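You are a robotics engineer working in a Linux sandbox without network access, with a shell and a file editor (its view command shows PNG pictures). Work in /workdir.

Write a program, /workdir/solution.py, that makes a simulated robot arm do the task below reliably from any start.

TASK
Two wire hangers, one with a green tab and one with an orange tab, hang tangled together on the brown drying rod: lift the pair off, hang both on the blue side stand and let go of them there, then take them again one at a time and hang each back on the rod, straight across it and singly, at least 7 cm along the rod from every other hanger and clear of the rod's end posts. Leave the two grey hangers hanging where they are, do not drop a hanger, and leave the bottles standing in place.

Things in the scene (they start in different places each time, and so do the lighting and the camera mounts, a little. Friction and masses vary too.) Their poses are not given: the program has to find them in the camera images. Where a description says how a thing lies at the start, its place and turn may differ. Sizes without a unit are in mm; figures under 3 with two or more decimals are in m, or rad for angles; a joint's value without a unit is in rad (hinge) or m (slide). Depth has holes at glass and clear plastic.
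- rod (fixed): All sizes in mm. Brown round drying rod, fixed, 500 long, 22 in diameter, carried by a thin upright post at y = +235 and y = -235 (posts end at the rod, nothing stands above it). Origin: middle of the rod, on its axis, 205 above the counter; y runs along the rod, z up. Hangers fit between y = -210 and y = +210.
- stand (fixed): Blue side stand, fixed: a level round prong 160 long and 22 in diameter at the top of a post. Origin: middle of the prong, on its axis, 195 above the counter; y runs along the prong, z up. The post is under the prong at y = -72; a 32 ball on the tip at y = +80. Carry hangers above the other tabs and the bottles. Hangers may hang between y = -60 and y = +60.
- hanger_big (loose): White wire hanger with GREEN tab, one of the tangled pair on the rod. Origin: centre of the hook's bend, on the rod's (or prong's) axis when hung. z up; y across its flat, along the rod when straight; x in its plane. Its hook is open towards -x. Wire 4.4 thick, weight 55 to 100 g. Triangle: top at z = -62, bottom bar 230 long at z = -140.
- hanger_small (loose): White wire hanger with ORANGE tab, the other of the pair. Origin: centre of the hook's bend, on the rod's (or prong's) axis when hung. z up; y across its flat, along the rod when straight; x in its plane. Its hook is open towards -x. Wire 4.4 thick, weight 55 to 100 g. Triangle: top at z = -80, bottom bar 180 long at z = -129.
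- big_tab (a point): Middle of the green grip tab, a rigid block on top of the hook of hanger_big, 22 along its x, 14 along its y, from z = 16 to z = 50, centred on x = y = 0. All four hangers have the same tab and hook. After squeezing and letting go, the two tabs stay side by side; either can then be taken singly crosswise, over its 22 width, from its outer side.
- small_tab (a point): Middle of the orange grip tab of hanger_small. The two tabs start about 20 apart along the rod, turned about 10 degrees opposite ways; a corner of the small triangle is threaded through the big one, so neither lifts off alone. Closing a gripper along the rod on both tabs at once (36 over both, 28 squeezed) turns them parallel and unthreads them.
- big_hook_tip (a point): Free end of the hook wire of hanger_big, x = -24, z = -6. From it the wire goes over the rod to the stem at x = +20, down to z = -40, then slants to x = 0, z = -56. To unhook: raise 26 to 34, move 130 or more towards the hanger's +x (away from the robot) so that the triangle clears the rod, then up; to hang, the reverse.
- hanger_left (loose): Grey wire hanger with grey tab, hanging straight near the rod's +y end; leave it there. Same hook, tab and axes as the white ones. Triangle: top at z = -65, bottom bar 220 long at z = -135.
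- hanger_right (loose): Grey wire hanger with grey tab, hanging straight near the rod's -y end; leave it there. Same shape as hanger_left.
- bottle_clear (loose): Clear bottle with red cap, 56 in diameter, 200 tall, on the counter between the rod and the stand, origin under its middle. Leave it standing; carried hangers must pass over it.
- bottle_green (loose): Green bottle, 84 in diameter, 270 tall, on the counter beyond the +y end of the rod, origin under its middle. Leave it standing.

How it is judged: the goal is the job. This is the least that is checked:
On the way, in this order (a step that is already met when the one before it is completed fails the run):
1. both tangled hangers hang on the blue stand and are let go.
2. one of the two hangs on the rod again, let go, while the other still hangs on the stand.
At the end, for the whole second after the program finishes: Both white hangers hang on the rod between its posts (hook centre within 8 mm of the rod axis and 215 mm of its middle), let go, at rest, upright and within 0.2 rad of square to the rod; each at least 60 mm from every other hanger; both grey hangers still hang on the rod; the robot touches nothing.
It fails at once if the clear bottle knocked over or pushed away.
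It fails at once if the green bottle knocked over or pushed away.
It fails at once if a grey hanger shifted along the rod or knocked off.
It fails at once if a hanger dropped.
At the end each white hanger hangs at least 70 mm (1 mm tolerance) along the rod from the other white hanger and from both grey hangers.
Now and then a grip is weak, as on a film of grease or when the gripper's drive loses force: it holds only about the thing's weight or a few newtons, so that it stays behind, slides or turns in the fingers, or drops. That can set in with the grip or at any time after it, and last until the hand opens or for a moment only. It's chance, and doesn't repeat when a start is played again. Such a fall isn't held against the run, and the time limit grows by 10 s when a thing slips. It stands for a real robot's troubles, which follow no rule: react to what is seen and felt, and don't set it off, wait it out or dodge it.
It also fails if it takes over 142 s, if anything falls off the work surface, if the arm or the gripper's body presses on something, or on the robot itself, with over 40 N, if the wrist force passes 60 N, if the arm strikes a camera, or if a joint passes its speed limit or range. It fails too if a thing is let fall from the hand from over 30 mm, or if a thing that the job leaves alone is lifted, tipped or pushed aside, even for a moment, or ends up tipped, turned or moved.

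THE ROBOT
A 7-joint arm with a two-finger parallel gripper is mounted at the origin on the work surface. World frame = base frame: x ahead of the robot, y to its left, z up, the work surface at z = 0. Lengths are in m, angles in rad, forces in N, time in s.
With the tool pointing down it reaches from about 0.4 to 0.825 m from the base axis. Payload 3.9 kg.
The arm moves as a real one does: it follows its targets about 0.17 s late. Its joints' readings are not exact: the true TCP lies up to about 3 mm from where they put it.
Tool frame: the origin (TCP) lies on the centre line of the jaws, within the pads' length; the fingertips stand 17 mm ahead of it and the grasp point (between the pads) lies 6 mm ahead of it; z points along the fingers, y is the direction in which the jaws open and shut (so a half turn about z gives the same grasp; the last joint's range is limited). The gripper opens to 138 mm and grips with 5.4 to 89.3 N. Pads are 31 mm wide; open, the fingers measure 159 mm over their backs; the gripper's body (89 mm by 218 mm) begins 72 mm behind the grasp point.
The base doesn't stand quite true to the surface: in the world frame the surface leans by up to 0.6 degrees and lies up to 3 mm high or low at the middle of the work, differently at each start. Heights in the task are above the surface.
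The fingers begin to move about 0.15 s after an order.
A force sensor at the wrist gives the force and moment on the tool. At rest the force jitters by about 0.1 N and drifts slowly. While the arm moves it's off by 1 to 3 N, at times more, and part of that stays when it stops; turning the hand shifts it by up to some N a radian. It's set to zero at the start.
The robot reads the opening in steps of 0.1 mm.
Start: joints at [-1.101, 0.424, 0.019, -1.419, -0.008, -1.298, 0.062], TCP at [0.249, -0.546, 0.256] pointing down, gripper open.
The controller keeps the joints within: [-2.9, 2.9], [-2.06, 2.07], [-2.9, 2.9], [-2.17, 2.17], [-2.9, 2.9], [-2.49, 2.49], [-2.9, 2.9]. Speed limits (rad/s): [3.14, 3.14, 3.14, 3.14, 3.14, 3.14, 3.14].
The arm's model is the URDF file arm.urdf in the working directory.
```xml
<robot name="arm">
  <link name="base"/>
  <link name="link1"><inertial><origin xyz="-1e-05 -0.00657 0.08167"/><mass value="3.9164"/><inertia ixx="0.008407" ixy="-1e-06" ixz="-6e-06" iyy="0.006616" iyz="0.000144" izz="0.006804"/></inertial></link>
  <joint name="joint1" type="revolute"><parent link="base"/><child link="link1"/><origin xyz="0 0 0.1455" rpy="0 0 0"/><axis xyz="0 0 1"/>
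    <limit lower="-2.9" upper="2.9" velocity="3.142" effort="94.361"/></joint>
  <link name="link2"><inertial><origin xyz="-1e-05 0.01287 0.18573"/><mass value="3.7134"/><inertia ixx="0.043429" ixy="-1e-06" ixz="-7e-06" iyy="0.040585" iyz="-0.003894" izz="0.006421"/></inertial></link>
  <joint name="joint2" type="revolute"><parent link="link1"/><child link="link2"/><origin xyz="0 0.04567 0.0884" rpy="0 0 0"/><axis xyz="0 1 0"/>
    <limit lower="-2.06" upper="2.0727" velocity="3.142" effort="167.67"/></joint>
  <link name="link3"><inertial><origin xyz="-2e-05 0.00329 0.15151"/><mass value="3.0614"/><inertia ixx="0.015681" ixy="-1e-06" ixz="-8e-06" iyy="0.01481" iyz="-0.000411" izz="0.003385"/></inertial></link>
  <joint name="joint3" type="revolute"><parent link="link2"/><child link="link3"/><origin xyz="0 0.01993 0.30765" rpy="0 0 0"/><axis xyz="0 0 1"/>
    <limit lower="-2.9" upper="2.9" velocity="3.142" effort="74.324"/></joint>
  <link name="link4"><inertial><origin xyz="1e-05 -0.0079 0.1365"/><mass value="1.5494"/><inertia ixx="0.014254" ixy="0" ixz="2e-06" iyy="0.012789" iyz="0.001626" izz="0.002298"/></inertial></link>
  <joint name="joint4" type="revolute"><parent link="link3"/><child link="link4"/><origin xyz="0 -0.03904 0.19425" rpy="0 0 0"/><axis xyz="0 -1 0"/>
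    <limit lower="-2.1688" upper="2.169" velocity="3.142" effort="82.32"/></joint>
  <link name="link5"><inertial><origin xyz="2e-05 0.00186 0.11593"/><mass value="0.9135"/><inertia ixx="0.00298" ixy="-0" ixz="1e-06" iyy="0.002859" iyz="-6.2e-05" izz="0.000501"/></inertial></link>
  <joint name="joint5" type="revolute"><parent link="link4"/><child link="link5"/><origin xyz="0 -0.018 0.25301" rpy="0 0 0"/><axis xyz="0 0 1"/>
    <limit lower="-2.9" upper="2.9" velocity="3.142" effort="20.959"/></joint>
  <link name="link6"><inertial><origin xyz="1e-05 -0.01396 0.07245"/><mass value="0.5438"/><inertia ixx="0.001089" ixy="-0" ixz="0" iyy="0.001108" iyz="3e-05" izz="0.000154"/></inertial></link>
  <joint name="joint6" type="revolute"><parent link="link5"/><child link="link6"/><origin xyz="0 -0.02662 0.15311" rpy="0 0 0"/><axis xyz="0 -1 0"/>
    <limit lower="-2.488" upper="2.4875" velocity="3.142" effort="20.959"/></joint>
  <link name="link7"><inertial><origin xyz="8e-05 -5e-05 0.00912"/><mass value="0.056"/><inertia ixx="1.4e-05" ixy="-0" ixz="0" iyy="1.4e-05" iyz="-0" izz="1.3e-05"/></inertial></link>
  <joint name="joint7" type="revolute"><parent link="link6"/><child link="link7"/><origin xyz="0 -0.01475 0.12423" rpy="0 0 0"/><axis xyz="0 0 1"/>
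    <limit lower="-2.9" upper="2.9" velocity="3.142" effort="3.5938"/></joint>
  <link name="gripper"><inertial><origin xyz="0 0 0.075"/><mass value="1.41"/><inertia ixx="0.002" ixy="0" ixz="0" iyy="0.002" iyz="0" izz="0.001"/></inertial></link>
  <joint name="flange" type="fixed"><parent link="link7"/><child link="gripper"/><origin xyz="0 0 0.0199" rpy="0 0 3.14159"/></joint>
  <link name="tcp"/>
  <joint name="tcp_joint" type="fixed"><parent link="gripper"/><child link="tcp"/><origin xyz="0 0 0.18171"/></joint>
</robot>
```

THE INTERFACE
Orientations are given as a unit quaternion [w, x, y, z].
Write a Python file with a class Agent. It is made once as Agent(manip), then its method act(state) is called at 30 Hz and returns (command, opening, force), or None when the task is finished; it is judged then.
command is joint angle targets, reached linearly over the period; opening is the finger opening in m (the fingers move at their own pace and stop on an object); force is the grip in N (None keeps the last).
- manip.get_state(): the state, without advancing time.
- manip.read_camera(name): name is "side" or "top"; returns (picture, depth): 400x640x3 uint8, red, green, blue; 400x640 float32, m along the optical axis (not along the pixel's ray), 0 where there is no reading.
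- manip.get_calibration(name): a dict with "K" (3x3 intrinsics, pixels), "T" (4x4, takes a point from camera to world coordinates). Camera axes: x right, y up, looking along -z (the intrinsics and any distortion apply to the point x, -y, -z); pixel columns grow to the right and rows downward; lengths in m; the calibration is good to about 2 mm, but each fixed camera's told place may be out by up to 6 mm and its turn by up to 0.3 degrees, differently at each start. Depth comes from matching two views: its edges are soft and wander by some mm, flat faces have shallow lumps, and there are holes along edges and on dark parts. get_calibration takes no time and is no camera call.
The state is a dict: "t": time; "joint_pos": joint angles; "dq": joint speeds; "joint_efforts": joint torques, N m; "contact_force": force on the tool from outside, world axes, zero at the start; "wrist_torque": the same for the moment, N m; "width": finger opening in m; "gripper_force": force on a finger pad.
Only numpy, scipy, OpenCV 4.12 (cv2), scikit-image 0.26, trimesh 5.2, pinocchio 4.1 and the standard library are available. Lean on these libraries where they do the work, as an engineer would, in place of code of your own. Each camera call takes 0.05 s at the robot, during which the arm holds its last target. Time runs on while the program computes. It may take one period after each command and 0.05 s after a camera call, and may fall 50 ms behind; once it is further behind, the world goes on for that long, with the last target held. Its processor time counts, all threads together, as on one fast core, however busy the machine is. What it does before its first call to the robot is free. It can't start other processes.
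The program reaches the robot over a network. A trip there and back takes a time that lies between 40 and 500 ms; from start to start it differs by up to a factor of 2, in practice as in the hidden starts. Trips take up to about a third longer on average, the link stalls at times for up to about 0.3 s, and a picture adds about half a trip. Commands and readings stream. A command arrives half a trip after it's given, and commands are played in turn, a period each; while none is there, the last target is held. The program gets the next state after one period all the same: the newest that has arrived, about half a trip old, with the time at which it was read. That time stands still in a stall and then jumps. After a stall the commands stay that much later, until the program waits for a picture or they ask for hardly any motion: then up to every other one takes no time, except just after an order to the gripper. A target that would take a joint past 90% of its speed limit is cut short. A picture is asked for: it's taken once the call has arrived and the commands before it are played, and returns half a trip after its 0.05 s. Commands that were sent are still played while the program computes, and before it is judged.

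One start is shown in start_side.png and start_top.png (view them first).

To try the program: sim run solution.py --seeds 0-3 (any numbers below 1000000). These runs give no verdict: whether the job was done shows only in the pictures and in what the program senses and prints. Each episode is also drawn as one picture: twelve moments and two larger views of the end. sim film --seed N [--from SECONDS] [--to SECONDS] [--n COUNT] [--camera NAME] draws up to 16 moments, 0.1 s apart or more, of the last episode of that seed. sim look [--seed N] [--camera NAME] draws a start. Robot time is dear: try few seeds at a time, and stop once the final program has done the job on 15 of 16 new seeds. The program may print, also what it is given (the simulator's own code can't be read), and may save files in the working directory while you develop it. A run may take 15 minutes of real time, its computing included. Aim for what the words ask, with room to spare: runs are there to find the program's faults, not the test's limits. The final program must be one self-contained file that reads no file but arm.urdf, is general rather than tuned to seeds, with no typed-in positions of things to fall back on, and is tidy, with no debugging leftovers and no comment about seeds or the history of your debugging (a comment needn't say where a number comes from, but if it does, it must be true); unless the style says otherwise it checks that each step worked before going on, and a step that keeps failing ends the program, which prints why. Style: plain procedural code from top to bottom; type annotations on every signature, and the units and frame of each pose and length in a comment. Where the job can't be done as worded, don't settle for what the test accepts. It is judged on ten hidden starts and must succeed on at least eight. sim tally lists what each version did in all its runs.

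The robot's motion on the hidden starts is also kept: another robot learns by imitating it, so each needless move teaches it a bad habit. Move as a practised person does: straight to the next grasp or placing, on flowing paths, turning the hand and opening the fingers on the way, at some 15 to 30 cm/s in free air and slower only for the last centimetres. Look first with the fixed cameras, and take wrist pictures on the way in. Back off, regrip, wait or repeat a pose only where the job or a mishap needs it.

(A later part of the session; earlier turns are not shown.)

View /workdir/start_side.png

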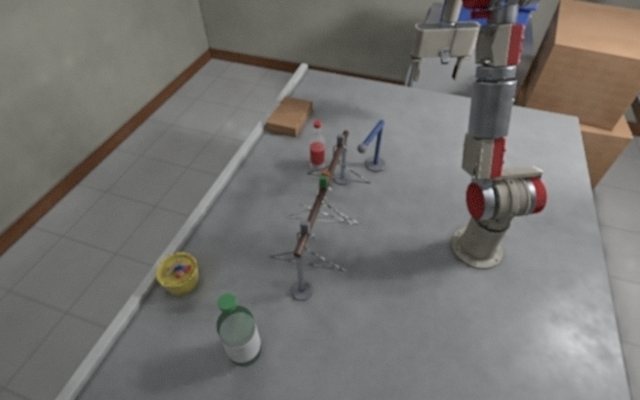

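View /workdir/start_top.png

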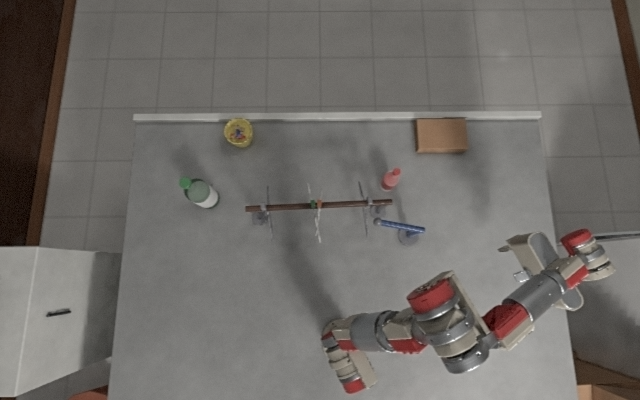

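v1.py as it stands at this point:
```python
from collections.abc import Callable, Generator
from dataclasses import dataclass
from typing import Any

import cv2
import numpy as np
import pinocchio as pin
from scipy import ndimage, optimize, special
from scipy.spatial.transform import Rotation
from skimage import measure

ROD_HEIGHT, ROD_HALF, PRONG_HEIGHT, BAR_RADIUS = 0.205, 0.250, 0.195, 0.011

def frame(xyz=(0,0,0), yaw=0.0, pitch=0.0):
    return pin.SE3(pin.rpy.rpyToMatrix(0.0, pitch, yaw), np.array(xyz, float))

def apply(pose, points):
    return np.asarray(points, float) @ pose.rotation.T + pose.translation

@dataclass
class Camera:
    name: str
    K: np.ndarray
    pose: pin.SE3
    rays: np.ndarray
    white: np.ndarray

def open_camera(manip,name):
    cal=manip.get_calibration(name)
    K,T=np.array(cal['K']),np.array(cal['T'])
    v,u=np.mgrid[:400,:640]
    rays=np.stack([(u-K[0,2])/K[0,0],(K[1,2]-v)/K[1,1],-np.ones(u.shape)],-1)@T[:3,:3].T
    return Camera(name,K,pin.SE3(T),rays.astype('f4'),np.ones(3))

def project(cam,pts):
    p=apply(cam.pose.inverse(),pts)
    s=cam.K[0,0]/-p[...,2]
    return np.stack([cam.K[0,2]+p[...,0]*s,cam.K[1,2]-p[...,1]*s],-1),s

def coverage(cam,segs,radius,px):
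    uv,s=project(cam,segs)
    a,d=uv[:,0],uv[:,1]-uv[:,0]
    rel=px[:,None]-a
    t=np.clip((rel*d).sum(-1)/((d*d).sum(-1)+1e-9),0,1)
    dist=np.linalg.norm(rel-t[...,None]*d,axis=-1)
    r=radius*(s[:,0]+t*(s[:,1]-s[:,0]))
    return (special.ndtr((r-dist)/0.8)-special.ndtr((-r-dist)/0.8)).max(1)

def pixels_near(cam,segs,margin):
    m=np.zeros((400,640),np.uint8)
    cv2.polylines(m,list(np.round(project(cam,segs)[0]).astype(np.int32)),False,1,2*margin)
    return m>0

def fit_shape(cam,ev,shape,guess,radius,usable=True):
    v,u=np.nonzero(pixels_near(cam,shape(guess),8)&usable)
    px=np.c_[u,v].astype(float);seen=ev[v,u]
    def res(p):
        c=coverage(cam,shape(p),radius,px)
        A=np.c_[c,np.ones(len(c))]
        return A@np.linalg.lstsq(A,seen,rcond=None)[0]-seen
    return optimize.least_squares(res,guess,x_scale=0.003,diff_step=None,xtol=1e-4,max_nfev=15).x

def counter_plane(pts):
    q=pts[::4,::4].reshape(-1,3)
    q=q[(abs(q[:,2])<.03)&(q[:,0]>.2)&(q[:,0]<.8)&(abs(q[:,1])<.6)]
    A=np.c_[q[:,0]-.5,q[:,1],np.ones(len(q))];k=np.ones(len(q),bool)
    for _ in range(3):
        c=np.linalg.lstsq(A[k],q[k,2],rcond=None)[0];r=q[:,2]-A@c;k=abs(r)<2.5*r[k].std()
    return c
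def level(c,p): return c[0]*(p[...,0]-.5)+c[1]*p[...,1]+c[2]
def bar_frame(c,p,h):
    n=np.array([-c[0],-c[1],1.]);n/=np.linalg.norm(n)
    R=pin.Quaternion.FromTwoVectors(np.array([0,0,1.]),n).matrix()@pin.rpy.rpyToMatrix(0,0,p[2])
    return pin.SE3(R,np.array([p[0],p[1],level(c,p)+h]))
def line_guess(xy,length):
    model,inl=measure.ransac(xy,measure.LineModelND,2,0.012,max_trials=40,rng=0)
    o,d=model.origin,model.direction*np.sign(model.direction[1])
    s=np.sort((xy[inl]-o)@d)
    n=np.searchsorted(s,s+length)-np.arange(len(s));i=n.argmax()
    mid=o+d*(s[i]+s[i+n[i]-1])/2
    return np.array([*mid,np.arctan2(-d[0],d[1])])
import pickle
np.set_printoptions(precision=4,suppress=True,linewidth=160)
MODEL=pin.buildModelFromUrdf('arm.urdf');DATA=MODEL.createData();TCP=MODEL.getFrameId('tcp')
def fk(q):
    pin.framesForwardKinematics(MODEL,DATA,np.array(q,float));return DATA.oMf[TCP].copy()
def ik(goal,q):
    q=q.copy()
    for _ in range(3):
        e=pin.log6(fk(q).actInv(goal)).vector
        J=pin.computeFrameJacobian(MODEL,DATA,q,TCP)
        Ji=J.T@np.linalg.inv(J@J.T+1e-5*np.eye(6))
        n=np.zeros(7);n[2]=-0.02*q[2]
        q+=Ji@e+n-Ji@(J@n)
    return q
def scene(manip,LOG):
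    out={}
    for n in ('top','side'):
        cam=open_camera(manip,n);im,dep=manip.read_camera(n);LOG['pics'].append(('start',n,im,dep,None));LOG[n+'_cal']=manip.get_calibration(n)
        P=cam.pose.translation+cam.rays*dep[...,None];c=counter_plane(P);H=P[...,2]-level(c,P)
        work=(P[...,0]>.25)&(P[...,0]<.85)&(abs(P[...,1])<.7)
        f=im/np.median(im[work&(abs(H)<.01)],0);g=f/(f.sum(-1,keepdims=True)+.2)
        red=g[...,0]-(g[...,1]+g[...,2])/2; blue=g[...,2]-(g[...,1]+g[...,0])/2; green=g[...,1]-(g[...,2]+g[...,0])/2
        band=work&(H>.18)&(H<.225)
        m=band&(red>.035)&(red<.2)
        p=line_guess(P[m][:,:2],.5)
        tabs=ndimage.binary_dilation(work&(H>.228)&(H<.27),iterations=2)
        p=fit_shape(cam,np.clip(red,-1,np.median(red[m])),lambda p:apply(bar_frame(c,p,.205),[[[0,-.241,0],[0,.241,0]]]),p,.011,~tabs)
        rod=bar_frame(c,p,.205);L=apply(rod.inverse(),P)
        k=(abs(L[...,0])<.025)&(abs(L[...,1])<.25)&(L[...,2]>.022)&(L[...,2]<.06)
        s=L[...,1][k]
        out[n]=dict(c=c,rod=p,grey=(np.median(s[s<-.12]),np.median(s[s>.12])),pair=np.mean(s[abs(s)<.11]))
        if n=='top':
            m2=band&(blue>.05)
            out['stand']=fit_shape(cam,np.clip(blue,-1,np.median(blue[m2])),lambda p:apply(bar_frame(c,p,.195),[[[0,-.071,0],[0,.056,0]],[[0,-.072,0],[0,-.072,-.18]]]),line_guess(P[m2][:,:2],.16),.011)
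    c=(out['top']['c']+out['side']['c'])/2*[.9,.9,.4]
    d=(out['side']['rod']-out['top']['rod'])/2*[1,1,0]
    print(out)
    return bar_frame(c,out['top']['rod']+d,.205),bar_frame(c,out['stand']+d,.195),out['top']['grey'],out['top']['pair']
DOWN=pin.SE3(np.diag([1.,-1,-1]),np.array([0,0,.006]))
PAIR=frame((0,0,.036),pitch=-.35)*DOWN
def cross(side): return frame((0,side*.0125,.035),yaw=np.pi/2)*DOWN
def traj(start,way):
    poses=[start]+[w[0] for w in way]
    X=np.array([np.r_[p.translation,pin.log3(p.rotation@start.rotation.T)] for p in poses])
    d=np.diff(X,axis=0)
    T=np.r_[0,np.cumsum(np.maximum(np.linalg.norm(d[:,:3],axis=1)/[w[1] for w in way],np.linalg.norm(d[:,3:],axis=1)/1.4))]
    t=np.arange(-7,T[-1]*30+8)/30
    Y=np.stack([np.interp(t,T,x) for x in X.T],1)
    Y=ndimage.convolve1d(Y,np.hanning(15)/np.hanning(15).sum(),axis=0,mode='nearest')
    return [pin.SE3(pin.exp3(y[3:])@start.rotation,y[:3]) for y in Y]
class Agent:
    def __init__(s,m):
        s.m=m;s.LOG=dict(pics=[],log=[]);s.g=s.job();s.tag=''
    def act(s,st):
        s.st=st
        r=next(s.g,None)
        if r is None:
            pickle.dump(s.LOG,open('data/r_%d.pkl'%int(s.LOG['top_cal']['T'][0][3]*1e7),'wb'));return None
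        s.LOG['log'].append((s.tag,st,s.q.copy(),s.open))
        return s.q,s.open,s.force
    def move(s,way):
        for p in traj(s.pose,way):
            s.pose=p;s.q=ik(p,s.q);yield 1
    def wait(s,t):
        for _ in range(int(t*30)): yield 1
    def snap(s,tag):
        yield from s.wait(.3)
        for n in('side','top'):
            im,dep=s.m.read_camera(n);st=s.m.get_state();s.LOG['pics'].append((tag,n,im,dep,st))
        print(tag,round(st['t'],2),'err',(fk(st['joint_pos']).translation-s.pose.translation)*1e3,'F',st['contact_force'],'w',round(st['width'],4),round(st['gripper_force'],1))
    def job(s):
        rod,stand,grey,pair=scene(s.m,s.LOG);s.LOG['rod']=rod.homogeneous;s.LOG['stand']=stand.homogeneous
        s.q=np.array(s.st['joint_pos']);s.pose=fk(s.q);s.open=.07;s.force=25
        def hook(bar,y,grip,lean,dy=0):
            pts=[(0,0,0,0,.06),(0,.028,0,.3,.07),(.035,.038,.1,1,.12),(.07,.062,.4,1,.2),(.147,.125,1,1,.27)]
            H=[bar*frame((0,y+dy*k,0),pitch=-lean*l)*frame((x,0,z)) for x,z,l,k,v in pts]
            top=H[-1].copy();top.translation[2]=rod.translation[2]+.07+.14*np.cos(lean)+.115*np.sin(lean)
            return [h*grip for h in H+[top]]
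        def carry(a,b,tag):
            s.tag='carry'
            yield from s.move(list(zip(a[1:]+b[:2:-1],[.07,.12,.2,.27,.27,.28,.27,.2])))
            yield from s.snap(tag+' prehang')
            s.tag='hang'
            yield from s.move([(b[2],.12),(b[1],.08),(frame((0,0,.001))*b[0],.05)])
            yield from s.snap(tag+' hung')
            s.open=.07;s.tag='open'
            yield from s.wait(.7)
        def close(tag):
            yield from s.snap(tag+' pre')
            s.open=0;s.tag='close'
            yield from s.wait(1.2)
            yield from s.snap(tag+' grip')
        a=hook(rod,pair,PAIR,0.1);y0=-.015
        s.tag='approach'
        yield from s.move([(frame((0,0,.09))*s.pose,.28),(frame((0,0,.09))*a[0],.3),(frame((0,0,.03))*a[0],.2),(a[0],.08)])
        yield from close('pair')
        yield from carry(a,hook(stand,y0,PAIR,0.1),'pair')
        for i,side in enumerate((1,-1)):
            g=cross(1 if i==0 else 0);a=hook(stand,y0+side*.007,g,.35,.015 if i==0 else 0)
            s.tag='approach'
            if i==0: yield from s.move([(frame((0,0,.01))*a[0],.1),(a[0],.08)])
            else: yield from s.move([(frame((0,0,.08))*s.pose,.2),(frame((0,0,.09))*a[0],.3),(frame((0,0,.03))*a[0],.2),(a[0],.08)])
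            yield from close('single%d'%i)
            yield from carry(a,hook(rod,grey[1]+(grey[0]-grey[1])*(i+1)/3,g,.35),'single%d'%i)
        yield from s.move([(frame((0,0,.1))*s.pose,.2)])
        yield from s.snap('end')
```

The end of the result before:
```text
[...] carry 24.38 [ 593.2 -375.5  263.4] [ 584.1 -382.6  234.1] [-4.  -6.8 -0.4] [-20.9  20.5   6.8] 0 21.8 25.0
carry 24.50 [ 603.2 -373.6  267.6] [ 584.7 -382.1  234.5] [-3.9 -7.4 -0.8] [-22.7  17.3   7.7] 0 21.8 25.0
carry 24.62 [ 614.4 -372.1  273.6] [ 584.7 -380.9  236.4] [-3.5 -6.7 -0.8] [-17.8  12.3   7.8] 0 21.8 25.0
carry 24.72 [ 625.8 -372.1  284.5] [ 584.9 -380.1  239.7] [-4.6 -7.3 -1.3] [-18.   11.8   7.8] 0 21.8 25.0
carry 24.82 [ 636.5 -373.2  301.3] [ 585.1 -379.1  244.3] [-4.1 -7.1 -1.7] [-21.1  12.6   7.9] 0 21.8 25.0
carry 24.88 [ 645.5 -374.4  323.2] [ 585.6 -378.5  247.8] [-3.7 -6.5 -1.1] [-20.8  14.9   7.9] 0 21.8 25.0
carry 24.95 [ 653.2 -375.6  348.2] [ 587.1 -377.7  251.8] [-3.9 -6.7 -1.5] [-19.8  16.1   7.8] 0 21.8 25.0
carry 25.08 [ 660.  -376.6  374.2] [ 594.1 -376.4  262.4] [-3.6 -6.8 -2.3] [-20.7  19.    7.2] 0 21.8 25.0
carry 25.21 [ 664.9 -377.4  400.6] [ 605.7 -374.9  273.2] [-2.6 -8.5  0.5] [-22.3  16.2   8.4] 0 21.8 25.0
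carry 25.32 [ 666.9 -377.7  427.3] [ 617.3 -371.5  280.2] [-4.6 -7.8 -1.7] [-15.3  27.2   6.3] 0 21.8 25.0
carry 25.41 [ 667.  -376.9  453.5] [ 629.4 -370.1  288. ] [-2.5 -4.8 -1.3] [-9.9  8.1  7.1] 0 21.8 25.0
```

```bash
cd /workdir; python - <<'E'
s=open('v1.py').read()
i=s.index('PAIR=frame');
s=s[:i]+'''
from scipy import interpolate
PAIR=frame((0,0,.036),pitch=-.25)*DOWN
def cross(side): return frame((0,side*.0135,.035),yaw=np.pi/2)*DOWN
def traj(start,way):
    way=[(start,way[0][1])]+way
    X=np.array([np.r_[p.translation,pin.log3(p.rotation@start.rotation.T),v] for p,v in way])
    k=min(2,len(X)-1)
    kn=np.r_[[0]*k,np.linspace(0,1,len(X)-k+1),[1]*k]
    X=interpolate.BSpline(kn,X,k)(np.linspace(0,1,300))
    d=np.diff(X,axis=0)
    T=np.r_[0,np.cumsum(np.maximum(np.linalg.norm(d[:,:3],axis=1)/X[1:,6],np.linalg.norm(d[:,3:6],axis=1)/1.4))]
    t=np.arange(-5,T[-1]*30+6)/30
    Y=np.stack([np.interp(t,T,x) for x in X.T[:6]],1)
    Y=ndimage.convolve1d(Y,np.hanning(13)/np.hanning(13).sum(),axis=0,mode='nearest')
    return [pin.SE3(pin.exp3(y[3:])@start.rotation,y[:3]) for y in Y]
class Agent:
    def __init__(s,m):
        s.m=m;s.LOG=dict(pics=[],log=[]);s.g=s.job();s.tag=''
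    def act(s,st):
        s.st=st
        r=next(s.g,None)
        if r is None:
            n='data/r_%d.pkl'%int(s.LOG['top_cal']['T'][0][3]*1e7);print(n)
            pickle.dump(s.LOG,open(n,'wb'));return None
        s.LOG['log'].append((s.tag,st,s.q.copy(),s.open))
        return s.q,s.open,s.force
    def move(s,way):
        for p in traj(s.pose,way):
            s.pose=p;s.q=ik(p,s.q);yield 1
    def wait(s,t):
        for _ in range(int(t*30)): yield 1
    def snap(s,tag,n='side'):
        im,dep=s.m.read_camera(n);st=s.m.get_state();s.LOG['pics'].append((tag,n,im,dep,st))
        print(tag,round(st['t'],2),'err',((fk(st['joint_pos']).translation-s.pose.translation)*1e3).round(1),'F',st['contact_force'].round(1),'w',round(st['width'],4),round(st['gripper_force'],1))
    def job(s):
        rod,stand,grey,pair=scene(s.m,s.LOG);s.LOG['rod']=rod.homogeneous;s.LOG['stand']=stand.homogeneous
        s.q=np.array(s.st['joint_pos']);s.pose=fk(s.q);s.open=.07;s.force=30
        def hook(bar,y,grip,lean,dy=0):
            pts=[(0,0,0,0),(0,.029,0,.3),(.035,.036,0,1),(.07,.058,0,1),(.152,.11,1,1)]
            H=[bar*frame((0,y+dy*k,0),pitch=-lean*l)*frame((x,0,z)) for x,z,l,k in pts]
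            top=H[-1].copy();top.translation[2]=rod.translation[2]+.08+.14*np.cos(lean)+.115*np.sin(lean)
            return [h*grip for h in H+[top]]
        def lean_for(ends,grip):
            for lean in np.arange(0,.6,.03):
                if all(np.linalg.norm(hook(b,y,grip,lean)[-1].act(np.array([0,0,-.326]))-[0,0,.234])<.87 for b,y in ends): break
            print('lean',lean);return lean
        def carry(a,b,tag):
            s.tag='carry'
            yield from s.move(list(zip(a[1:3]+a[4:]+b[:2:-1],[.08,.15,.27,.29,.29,.22,.12])))
            s.snap(tag+' prehang')
            s.tag='hang'
            yield from s.move([(b[2],.12),(b[1],.07),(b[0],.04)])
            yield from s.wait(.1)
            s.open=.07;s.tag='open'
            yield from s.wait(.35)
        def close(tag):
            s.open=0;s.tag='close'
            yield from s.wait(.45)
            s.snap(tag+' grip')
        y0=-.015;lean=lean_for([(rod,pair),(stand,y0)],PAIR)
        a=hook(rod,pair,PAIR,lean)
        s.tag='approach'
        yield from s.move([(frame((0,0,.12))*a[0],.3),(frame((0,0,.04))*a[0],.18),(a[0],.06)])
        yield from s.wait(.1)
        yield from close('pair')
        yield from carry(a,hook(stand,y0,PAIR,lean),'pair')
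        for i,side in enumerate((1,-1)):
            g=cross(1 if i==0 else 0);yr=grey[1]+(grey[0]-grey[1])*(i+1)/3
            lean=lean_for([(rod,yr),(stand,y0)],g)
            a=hook(stand,y0+side*.007,g,lean,.012 if i==0 else 0)
            s.tag='approach'
            if i==0:
                yield from s.move([(frame((0,0,.012))*a[0],.1),(a[0],.05)])
                s.snap('single0 pre')
            else:
                yield from s.move([(frame((0,0,.04))*s.pose,.15),(frame((0,0,.10))*s.pose,.28),(frame((0,0,.11))*a[0],.3),(frame((0,0,.04))*a[0],.18),(a[0],.06)])
                yield from s.wait(.1)
            yield from close('single%d'%i)
            yield from carry(a,hook(rod,yr,g,lean),'single%d'%i)
        yield from s.move([(frame((0,0,.1))*s.pose,.2)])
        for i in range(4): s.snap('end%d'%i)
'''
s=s.replace("    print(out)\n","")
open('v2.py','w').write(s)
E
sim run v2.py --seeds 1-8
```

```text
seed 1: ran (39.16 s, 0.22 s of it while the program computed)
  peaks (forces smoothed over 0.04 s; joint_speed as a share of its limit): {'wrist_N': 6.84, 'joint_speed': 0.51}
  printed:
    lean 0.0
    pair grip 5.84 err [ 1.1 -1.3  0.7] F [1.3 2.8 2.3] w 0.0279 30.0
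    pair prehang 10.63 err [ 1.1 -1.  -0.5] F [ 0.8  3.2 -1.5] w 0.0279 30.0
    lean 0.21
    single0 pre 14.92 err [ 1.2  6.7 -2. ] F [-1.5  7.1  0.1] w 0.07 0.0
    single0 grip 16.11 err [ 1.4 -0.2  0.1] F [-2.4  4.7 -0.8] w 0.0218 29.9
    single0 prehang 21.03 err [0.7 0.1 0.7] F [-2.4  4.9 -0.9] w 0.0218 29.9
    lean 0.21
    single1 grip 27.3 err [ 1.2 -1.3  0.3] F [-1.6  4.7 -0.2] w 0.0219 29.8
    single1 prehang 32.05 err [0.5 0.1 0.5] F [-2.5  4.9 -0.8] w 0.0219 29.8
    end0 35.61 err [-0.4  0.1 -2.9] F [-2.5  4.4  0.5] w 0.07 0.0
    end1 36.29 err [-0. -0. -0.] F [-2.6  5.   0.2] w 0.07 0.0
    end2 36.93 err [-0. -0. -0.] F [-2.6  4.9  0.1] w 0.07 0.0
    end3 37.65 err [ 0. -0.  0.] F [-2.5  4.8  0.1] w 0.07 0.0
    data/r_2527532.pkl
seed 2: ran (40.63 s, 0.13 s of it while the program computed)
  peaks (forces smoothed over 0.04 s; joint_speed as a share of its limit): {'wrist_N': 7.89, 'joint_speed': 0.37}
  printed:
    lean 0.03
    pair grip 6.09 err [ 1.2 -1.6  0.5] F [0.5 0.8 0.4] w 0.0277 30.0
    pair prehang 11.22 err [ 1.  -0.  -0.1] F [-0.3  1.2 -1.1] w 0.0277 30.0
    lean 0.21
    single0 pre 15.55 err [-1.1  0.9 -1.6] F [-1.6  1.2  0.3] w 0.07 0.0
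    single0 grip 16.62 err [-4.5 -5.   0.2] F [-3.   1.8  1.7] w 0.0231 28.0
    single0 prehang 21.82 err [0.6 0.5 0.8] F [-1.2  0.8 -0.9] w 0.023 27.8
    lean 0.24
    single1 grip 28.47 err [-3.6 -5.5  0.7] F [-2.9 -0.2  2.9] w 0.0241 28.5
    single1 prehang 33.42 err [ 0.5 -0.3  0.8] F [-1.5  1.4 -0.9] w 0.0231 28.7
    end0 37.08 err [-0.   0.  -2.5] F [-1.   1.6  0.1] w 0.07 0.0
    end1 37.59 err [-0.  -0.  -0.1] F [-1.4  1.3  0. ] w 0.07 0.0
    end2 38.44 err [ 0. -0.  0.] F [-1.3  1.2  0. ] w 0.07 0.0
    end3 39.07 err [ 0. -0.  0.] F [-1.3  1.4 -0. ] w 0.07 0.0
    data/r_2501164.pkl
seed 3: ran (36.35 s, 0.23 s of it while the program computed)
  peaks (forces smoothed over 0.04 s; joint_speed as a share of its limit): {'wrist_N': 8.14, 'joint_speed': 0.36}
  printed:
    lean 0.0
    pair grip 5.36 err [-0.4 -0.8  0.2] F [-3.4 -0.2  2.7] w 0.0279 30.0
    pair prehang 9.76 err [-0.7 -4.3  0.5] F [-1.1 -0.4 -1.4] w 0.0279 30.0
    lean 0.0
    single0 pre 13.97 err [-0.9  1.  -1.1] F [-1.2 -0.8 -0.3] w 0.07 0.0
    single0 grip 14.93 err [-0.5 -0.2 -0.2] F [-1.9 -1.3  0.1] w 0.0218 30.0
    single0 prehang 19.57 err [1.9 1.5 0.7] F [-0.9 -0.7 -0.7] w 0.0218 30.0
    lean 0.0
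    single1 grip 25.43 err [-0.6 -0.6  0.2] F [-1.9 -0.8  0.8] w 0.0218 29.9
    single1 prehang 29.78 err [1.8 3.4 0.8] F [-1.  -0.6 -1.7] w 0.0218 29.9
    end0 33.18 err [-0.2 -0.2 -4.1] F [-1.4 -1.  -0.3] w 0.07 0.0
    end1 33.69 err [-0.  -0.  -0.2] F [-1.  -0.7 -0.4] w 0.07 0.0
    end2 34.24 err [-0. -0. -0.] F [-1.1 -0.9 -0.4] w 0.07 0.0
    end3 34.72 err [ 0. -0. -0.] F [-1.  -0.9 -0.4] w 0.07 0.0
    data/r_2516921.pkl
seed 4: ran (38.39 s, 0.12 s of it while the program computed)
  peaks (forces smoothed over 0.04 s; joint_speed as a share of its limit): {'wrist_N': 5.62, 'joint_speed': 0.39}
  printed:
    lean 0.09
    pair grip 5.48 err [ 0.7 -0.6  0.3] F [ 2.3 -1.  -0.3] w 0.0279 30.0
    pair prehang 10.31 err [ 1.8 -0.9 -0.2] F [ 1.5 -1.  -1.7] w 0.0279 30.0
    lean 0.27
    single0 pre 14.48 err [ 0.5  5.6 -3.4] F [3.6 0.7 1.1] w 0.07 0.0
    single0 grip 15.53 err [ 1.4 -0.5  0.1] F [ 3.5  1.3 -0.3] w 0.0218 29.9
    single0 prehang 20.51 err [ 1.1 -2.3  0.8] F [ 3.6  1.2 -0.6] w 0.0218 29.9
    lean 0.3
    single1 grip 26.89 err [1.8 1.  0.3] F [3.6 1.6 0.4] w 0.0218 29.9
    single1 prehang 31.59 err [ 0.4 -2.1  0.7] F [ 3.4  0.8 -1.1] w 0.0218 29.9
    end0 35.27 err [-0.4 -0.8 -2.9] F [ 3.6  1.2 -0.3] w 0.07 0.0
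    end1 35.88 err [-0.  -0.1 -0.1] F [ 3.4  1.1 -0.2] w 0.07 0.0
    end2 36.42 err [-0. -0. -0.] F [ 3.4  1.2 -0.1] w 0.07 0.0
    end3 36.94 err [ 0.   0.5 -0. ] F [ 3.4  1.2 -0.1] w 0.07 0.0
    data/r_2504676.pkl
seed 5: ran (37.22 s, 0.37 s of it while the program computed)
  peaks (forces smoothed over 0.04 s; joint_speed as a share of its limit): {'wrist_N': 4.24, 'joint_speed': 0.36}
  printed:
    lean 0.0
    pair grip 5.47 err [-0.1 -0.2  0.2] F [-2.4 -1.3  1. ] w 0.0279 30.0
    pair prehang 10.07 err [ 1.4 -1.8 -0.3] F [-1.9 -2.  -1.8] w 0.0279 30.0
    lean 0.18
    single0 pre 14.13 err [-1.8  2.1 -3.1] F [-0.1 -3.  -0.5] w 0.07 0.0
    single0 grip 15.12 err [ 0.5 -0.1  0. ] F [ 0.7 -3.1 -0.3] w 0.0218 30.0
    single0 prehang 19.8 err [0.7 0.2 1.4] F [ 0.9 -2.8 -0.6] w 0.0218 30.0
    lean 0.21
    single1 grip 25.95 err [ 0.7 -0.1  0.2] F [ 1.1 -2.9  0.1] w 0.0219 29.8
    single1 prehang 30.48 err [ 0.6 -0.9  0.9] F [ 0.4 -3.1 -0.7] w 0.0219 29.8
    end0 33.8 err [ 0.  -0.1 -6.1] F [ 0.1 -4.6  0.7] w 0.07 0.0
    end1 34.33 err [-0.   0.  -0.2] F [ 0.4 -3.1  0.1] w 0.07 0.0
    end2 34.96 err [-0.  0. -0.] F [ 0.5 -3.2 -0. ] w 0.07 0.0
    end3 35.48 err [-0.  0. -0.] F [ 0.6 -3.1 -0.1] w 0.07 0.0
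    data/r_2513671.pkl
seed 6: ran (38.33 s, 0.07 s of it while the program computed)
  peaks (forces smoothed over 0.04 s; joint_speed as a share of its limit): {'wrist_N': 7.57, 'joint_speed': 0.37}
  printed:
    lean 0.15
    pair grip 5.47 err [-0.3 -0.2  0.3] F [-4.2 -0.1  2. ] w 0.0279 30.0
    pair prehang 10.44 err [ 0.8 -0.8 -1.6] F [-2.6 -0.7 -2.8] w 0.0279 30.0
    lean 0.32999999999999996
    single0 pre 14.5 err [ 2.4  3.3 -0.2] F [-1.8 -4.1  0.1] w 0.07 0.0
    single0 grip 15.57 err [-2.4 -2.1 -0.2] F [-4.1 -4.3  0.8] w 0.0218 29.7
    single0 prehang 20.73 err [ 1.4 -4.7  0.3] F [-2.4 -4.6 -0.5] w 0.0218 29.7
    lean 0.32999999999999996
    single1 grip 27.31 err [-2.8 -3.1  0.2] F [-4.9 -2.   2.8] w 0.0218 29.9
    single1 prehang 32.12 err [ 0.1 -3.3  0.3] F [-2.5 -3.5 -0.7] w 0.0218 29.9
    end0 35.52 err [ 0.1  0.1 -3.5] F [-2.4 -3.7 -0.4] w 0.07 0.0
    end1 35.98 err [-0.  -0.  -0.2] F [-2.6 -3.6 -0.3] w 0.07 0.0
    end2 36.4 err [-0. -0. -0.] F [-2.6 -3.6 -0.2] w 0.07 0.0
    end3 36.91 err [-0. -0.  0.] F [-2.7 -3.6 -0.2] w 0.07 0.0
    data/r_2882145.pkl
seed 7: ran (43.53 s, 0.12 s of it while the program computed)
  peaks (forces smoothed over 0.04 s; joint_speed as a share of its limit): {'wrist_N': 5.27, 'joint_speed': 0.37}
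  printed:
    lean 0.12
    pair grip 6.52 err [-0.1 -0.1  0.2] F [-1.9  0.6 -0.3] w 0.0279 30.0
    pair prehang 12.47 err [3.1 3.7 0.9] F [-1.1  1.1 -2.5] w 0.0279 30.0
    lean 0.3
    single0 pre 16.75 err [-1.5  1.5 -2.1] F [-2.2 -1.  -1.6] w 0.07 0.0
    single0 grip 17.93 err [-1.6 -1.8 -0. ] F [-2.7 -0.9 -1.3] w 0.0218 29.7
    single0 prehang 23.75 err [ 0.9 -2.8 -0.4] F [-1.9 -0.8 -2. ] w 0.0218 29.7
    lean 0.32999999999999996
    single1 grip 31.03 err [-2.2 -2.7  0.3] F [-2.5 -1.  -1.2] w 0.0219 29.6
    single1 prehang 36.58 err [ 0.2 -2.1 -0.1] F [-2.6 -1.1 -1.7] w 0.0219 29.6
    end0 40.05 err [-0.1 -0.1 -4.3] F [-2.1 -1.1 -0.4] w 0.07 0.0
    end1 40.78 err [-0. -0. -0.] F [-2.3 -0.9 -1.3] w 0.07 0.0
    end2 41.47 err [ 0.  -0.1 -0. ] F [-2.3 -0.9 -1.3] w 0.07 0.0
    end3 42.04 err [ 0.  -0.1  0. ] F [-2.3 -0.9 -1.3] w 0.07 0.0
    data/r_2314747.pkl
seed 8: ran (41.07 s, 0.15 s of it while the program computed)
  peaks (forces smoothed over 0.04 s; joint_speed as a share of its limit): {'wrist_N': 5.7, 'joint_speed': 0.36}
  printed:
    lean 0.0
    pair grip 6.44 err [ 0.4 -0.   0.3] F [3.9 0.1 1. ] w 0.0279 30.0
    pair prehang 11.41 err [-0.  -1.9  0.5] F [ 3.2  0.1 -1.1] w 0.0279 30.0
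    lean 0.18
    single0 pre 15.72 err [-0.6  5.  -3. ] F [4.9 3.8 0.1] w 0.07 0.0
    single0 grip 17.06 err [-0.  0. -0.] F [4.2 4.1 0. ] w 0.0218 30.0
    single0 prehang 22.18 err [0.3 0.4 0.6] F [ 4.1  4.  -0.6] w 0.0218 30.0
    lean 0.18
    single1 grip 28.67 err [-0.   0.   0.2] F [4.  4.8 1.5] w 0.0218 30.0
    single1 prehang 33.49 err [ 0.4 -0.9  0.6] F [ 4.4  4.3 -0.6] w 0.0218 30.0
    end0 37.2 err [-0.2 -0.  -1.7] F [4.5 4.  0.3] w 0.07 0.0
    end1 38.0 err [-0.  0. -0.] F [ 4.2  4.2 -0.2] w 0.07 0.0
    end2 38.77 err [-0. -0.  0.] F [ 4.3  4.2 -0.2] w 0.07 0.0
    end3 39.51 err [0. 0. 0.] F [ 4.3  4.2 -0.2] w 0.07 0.0
    data/r_2779650.pkl
seed 1 drawn, picture: /workdir/pics/film_17_1.png
seed 2 drawn, picture: /workdir/pics/film_17_2.png
seed 3 drawn, picture: /workdir/pics/film_17_3.png
seed 4 drawn, picture: /workdir/pics/film_17_4.png
seed 5 drawn, picture: /workdir/pics/film_17_5.png
seed 6 drawn, picture: /workdir/pics/film_17_6.png
seed 7 drawn, picture: /workdir/pics/film_17_7.png
seed 8 drawn, picture: /workdir/pics/film_17_8.png
8 run
```

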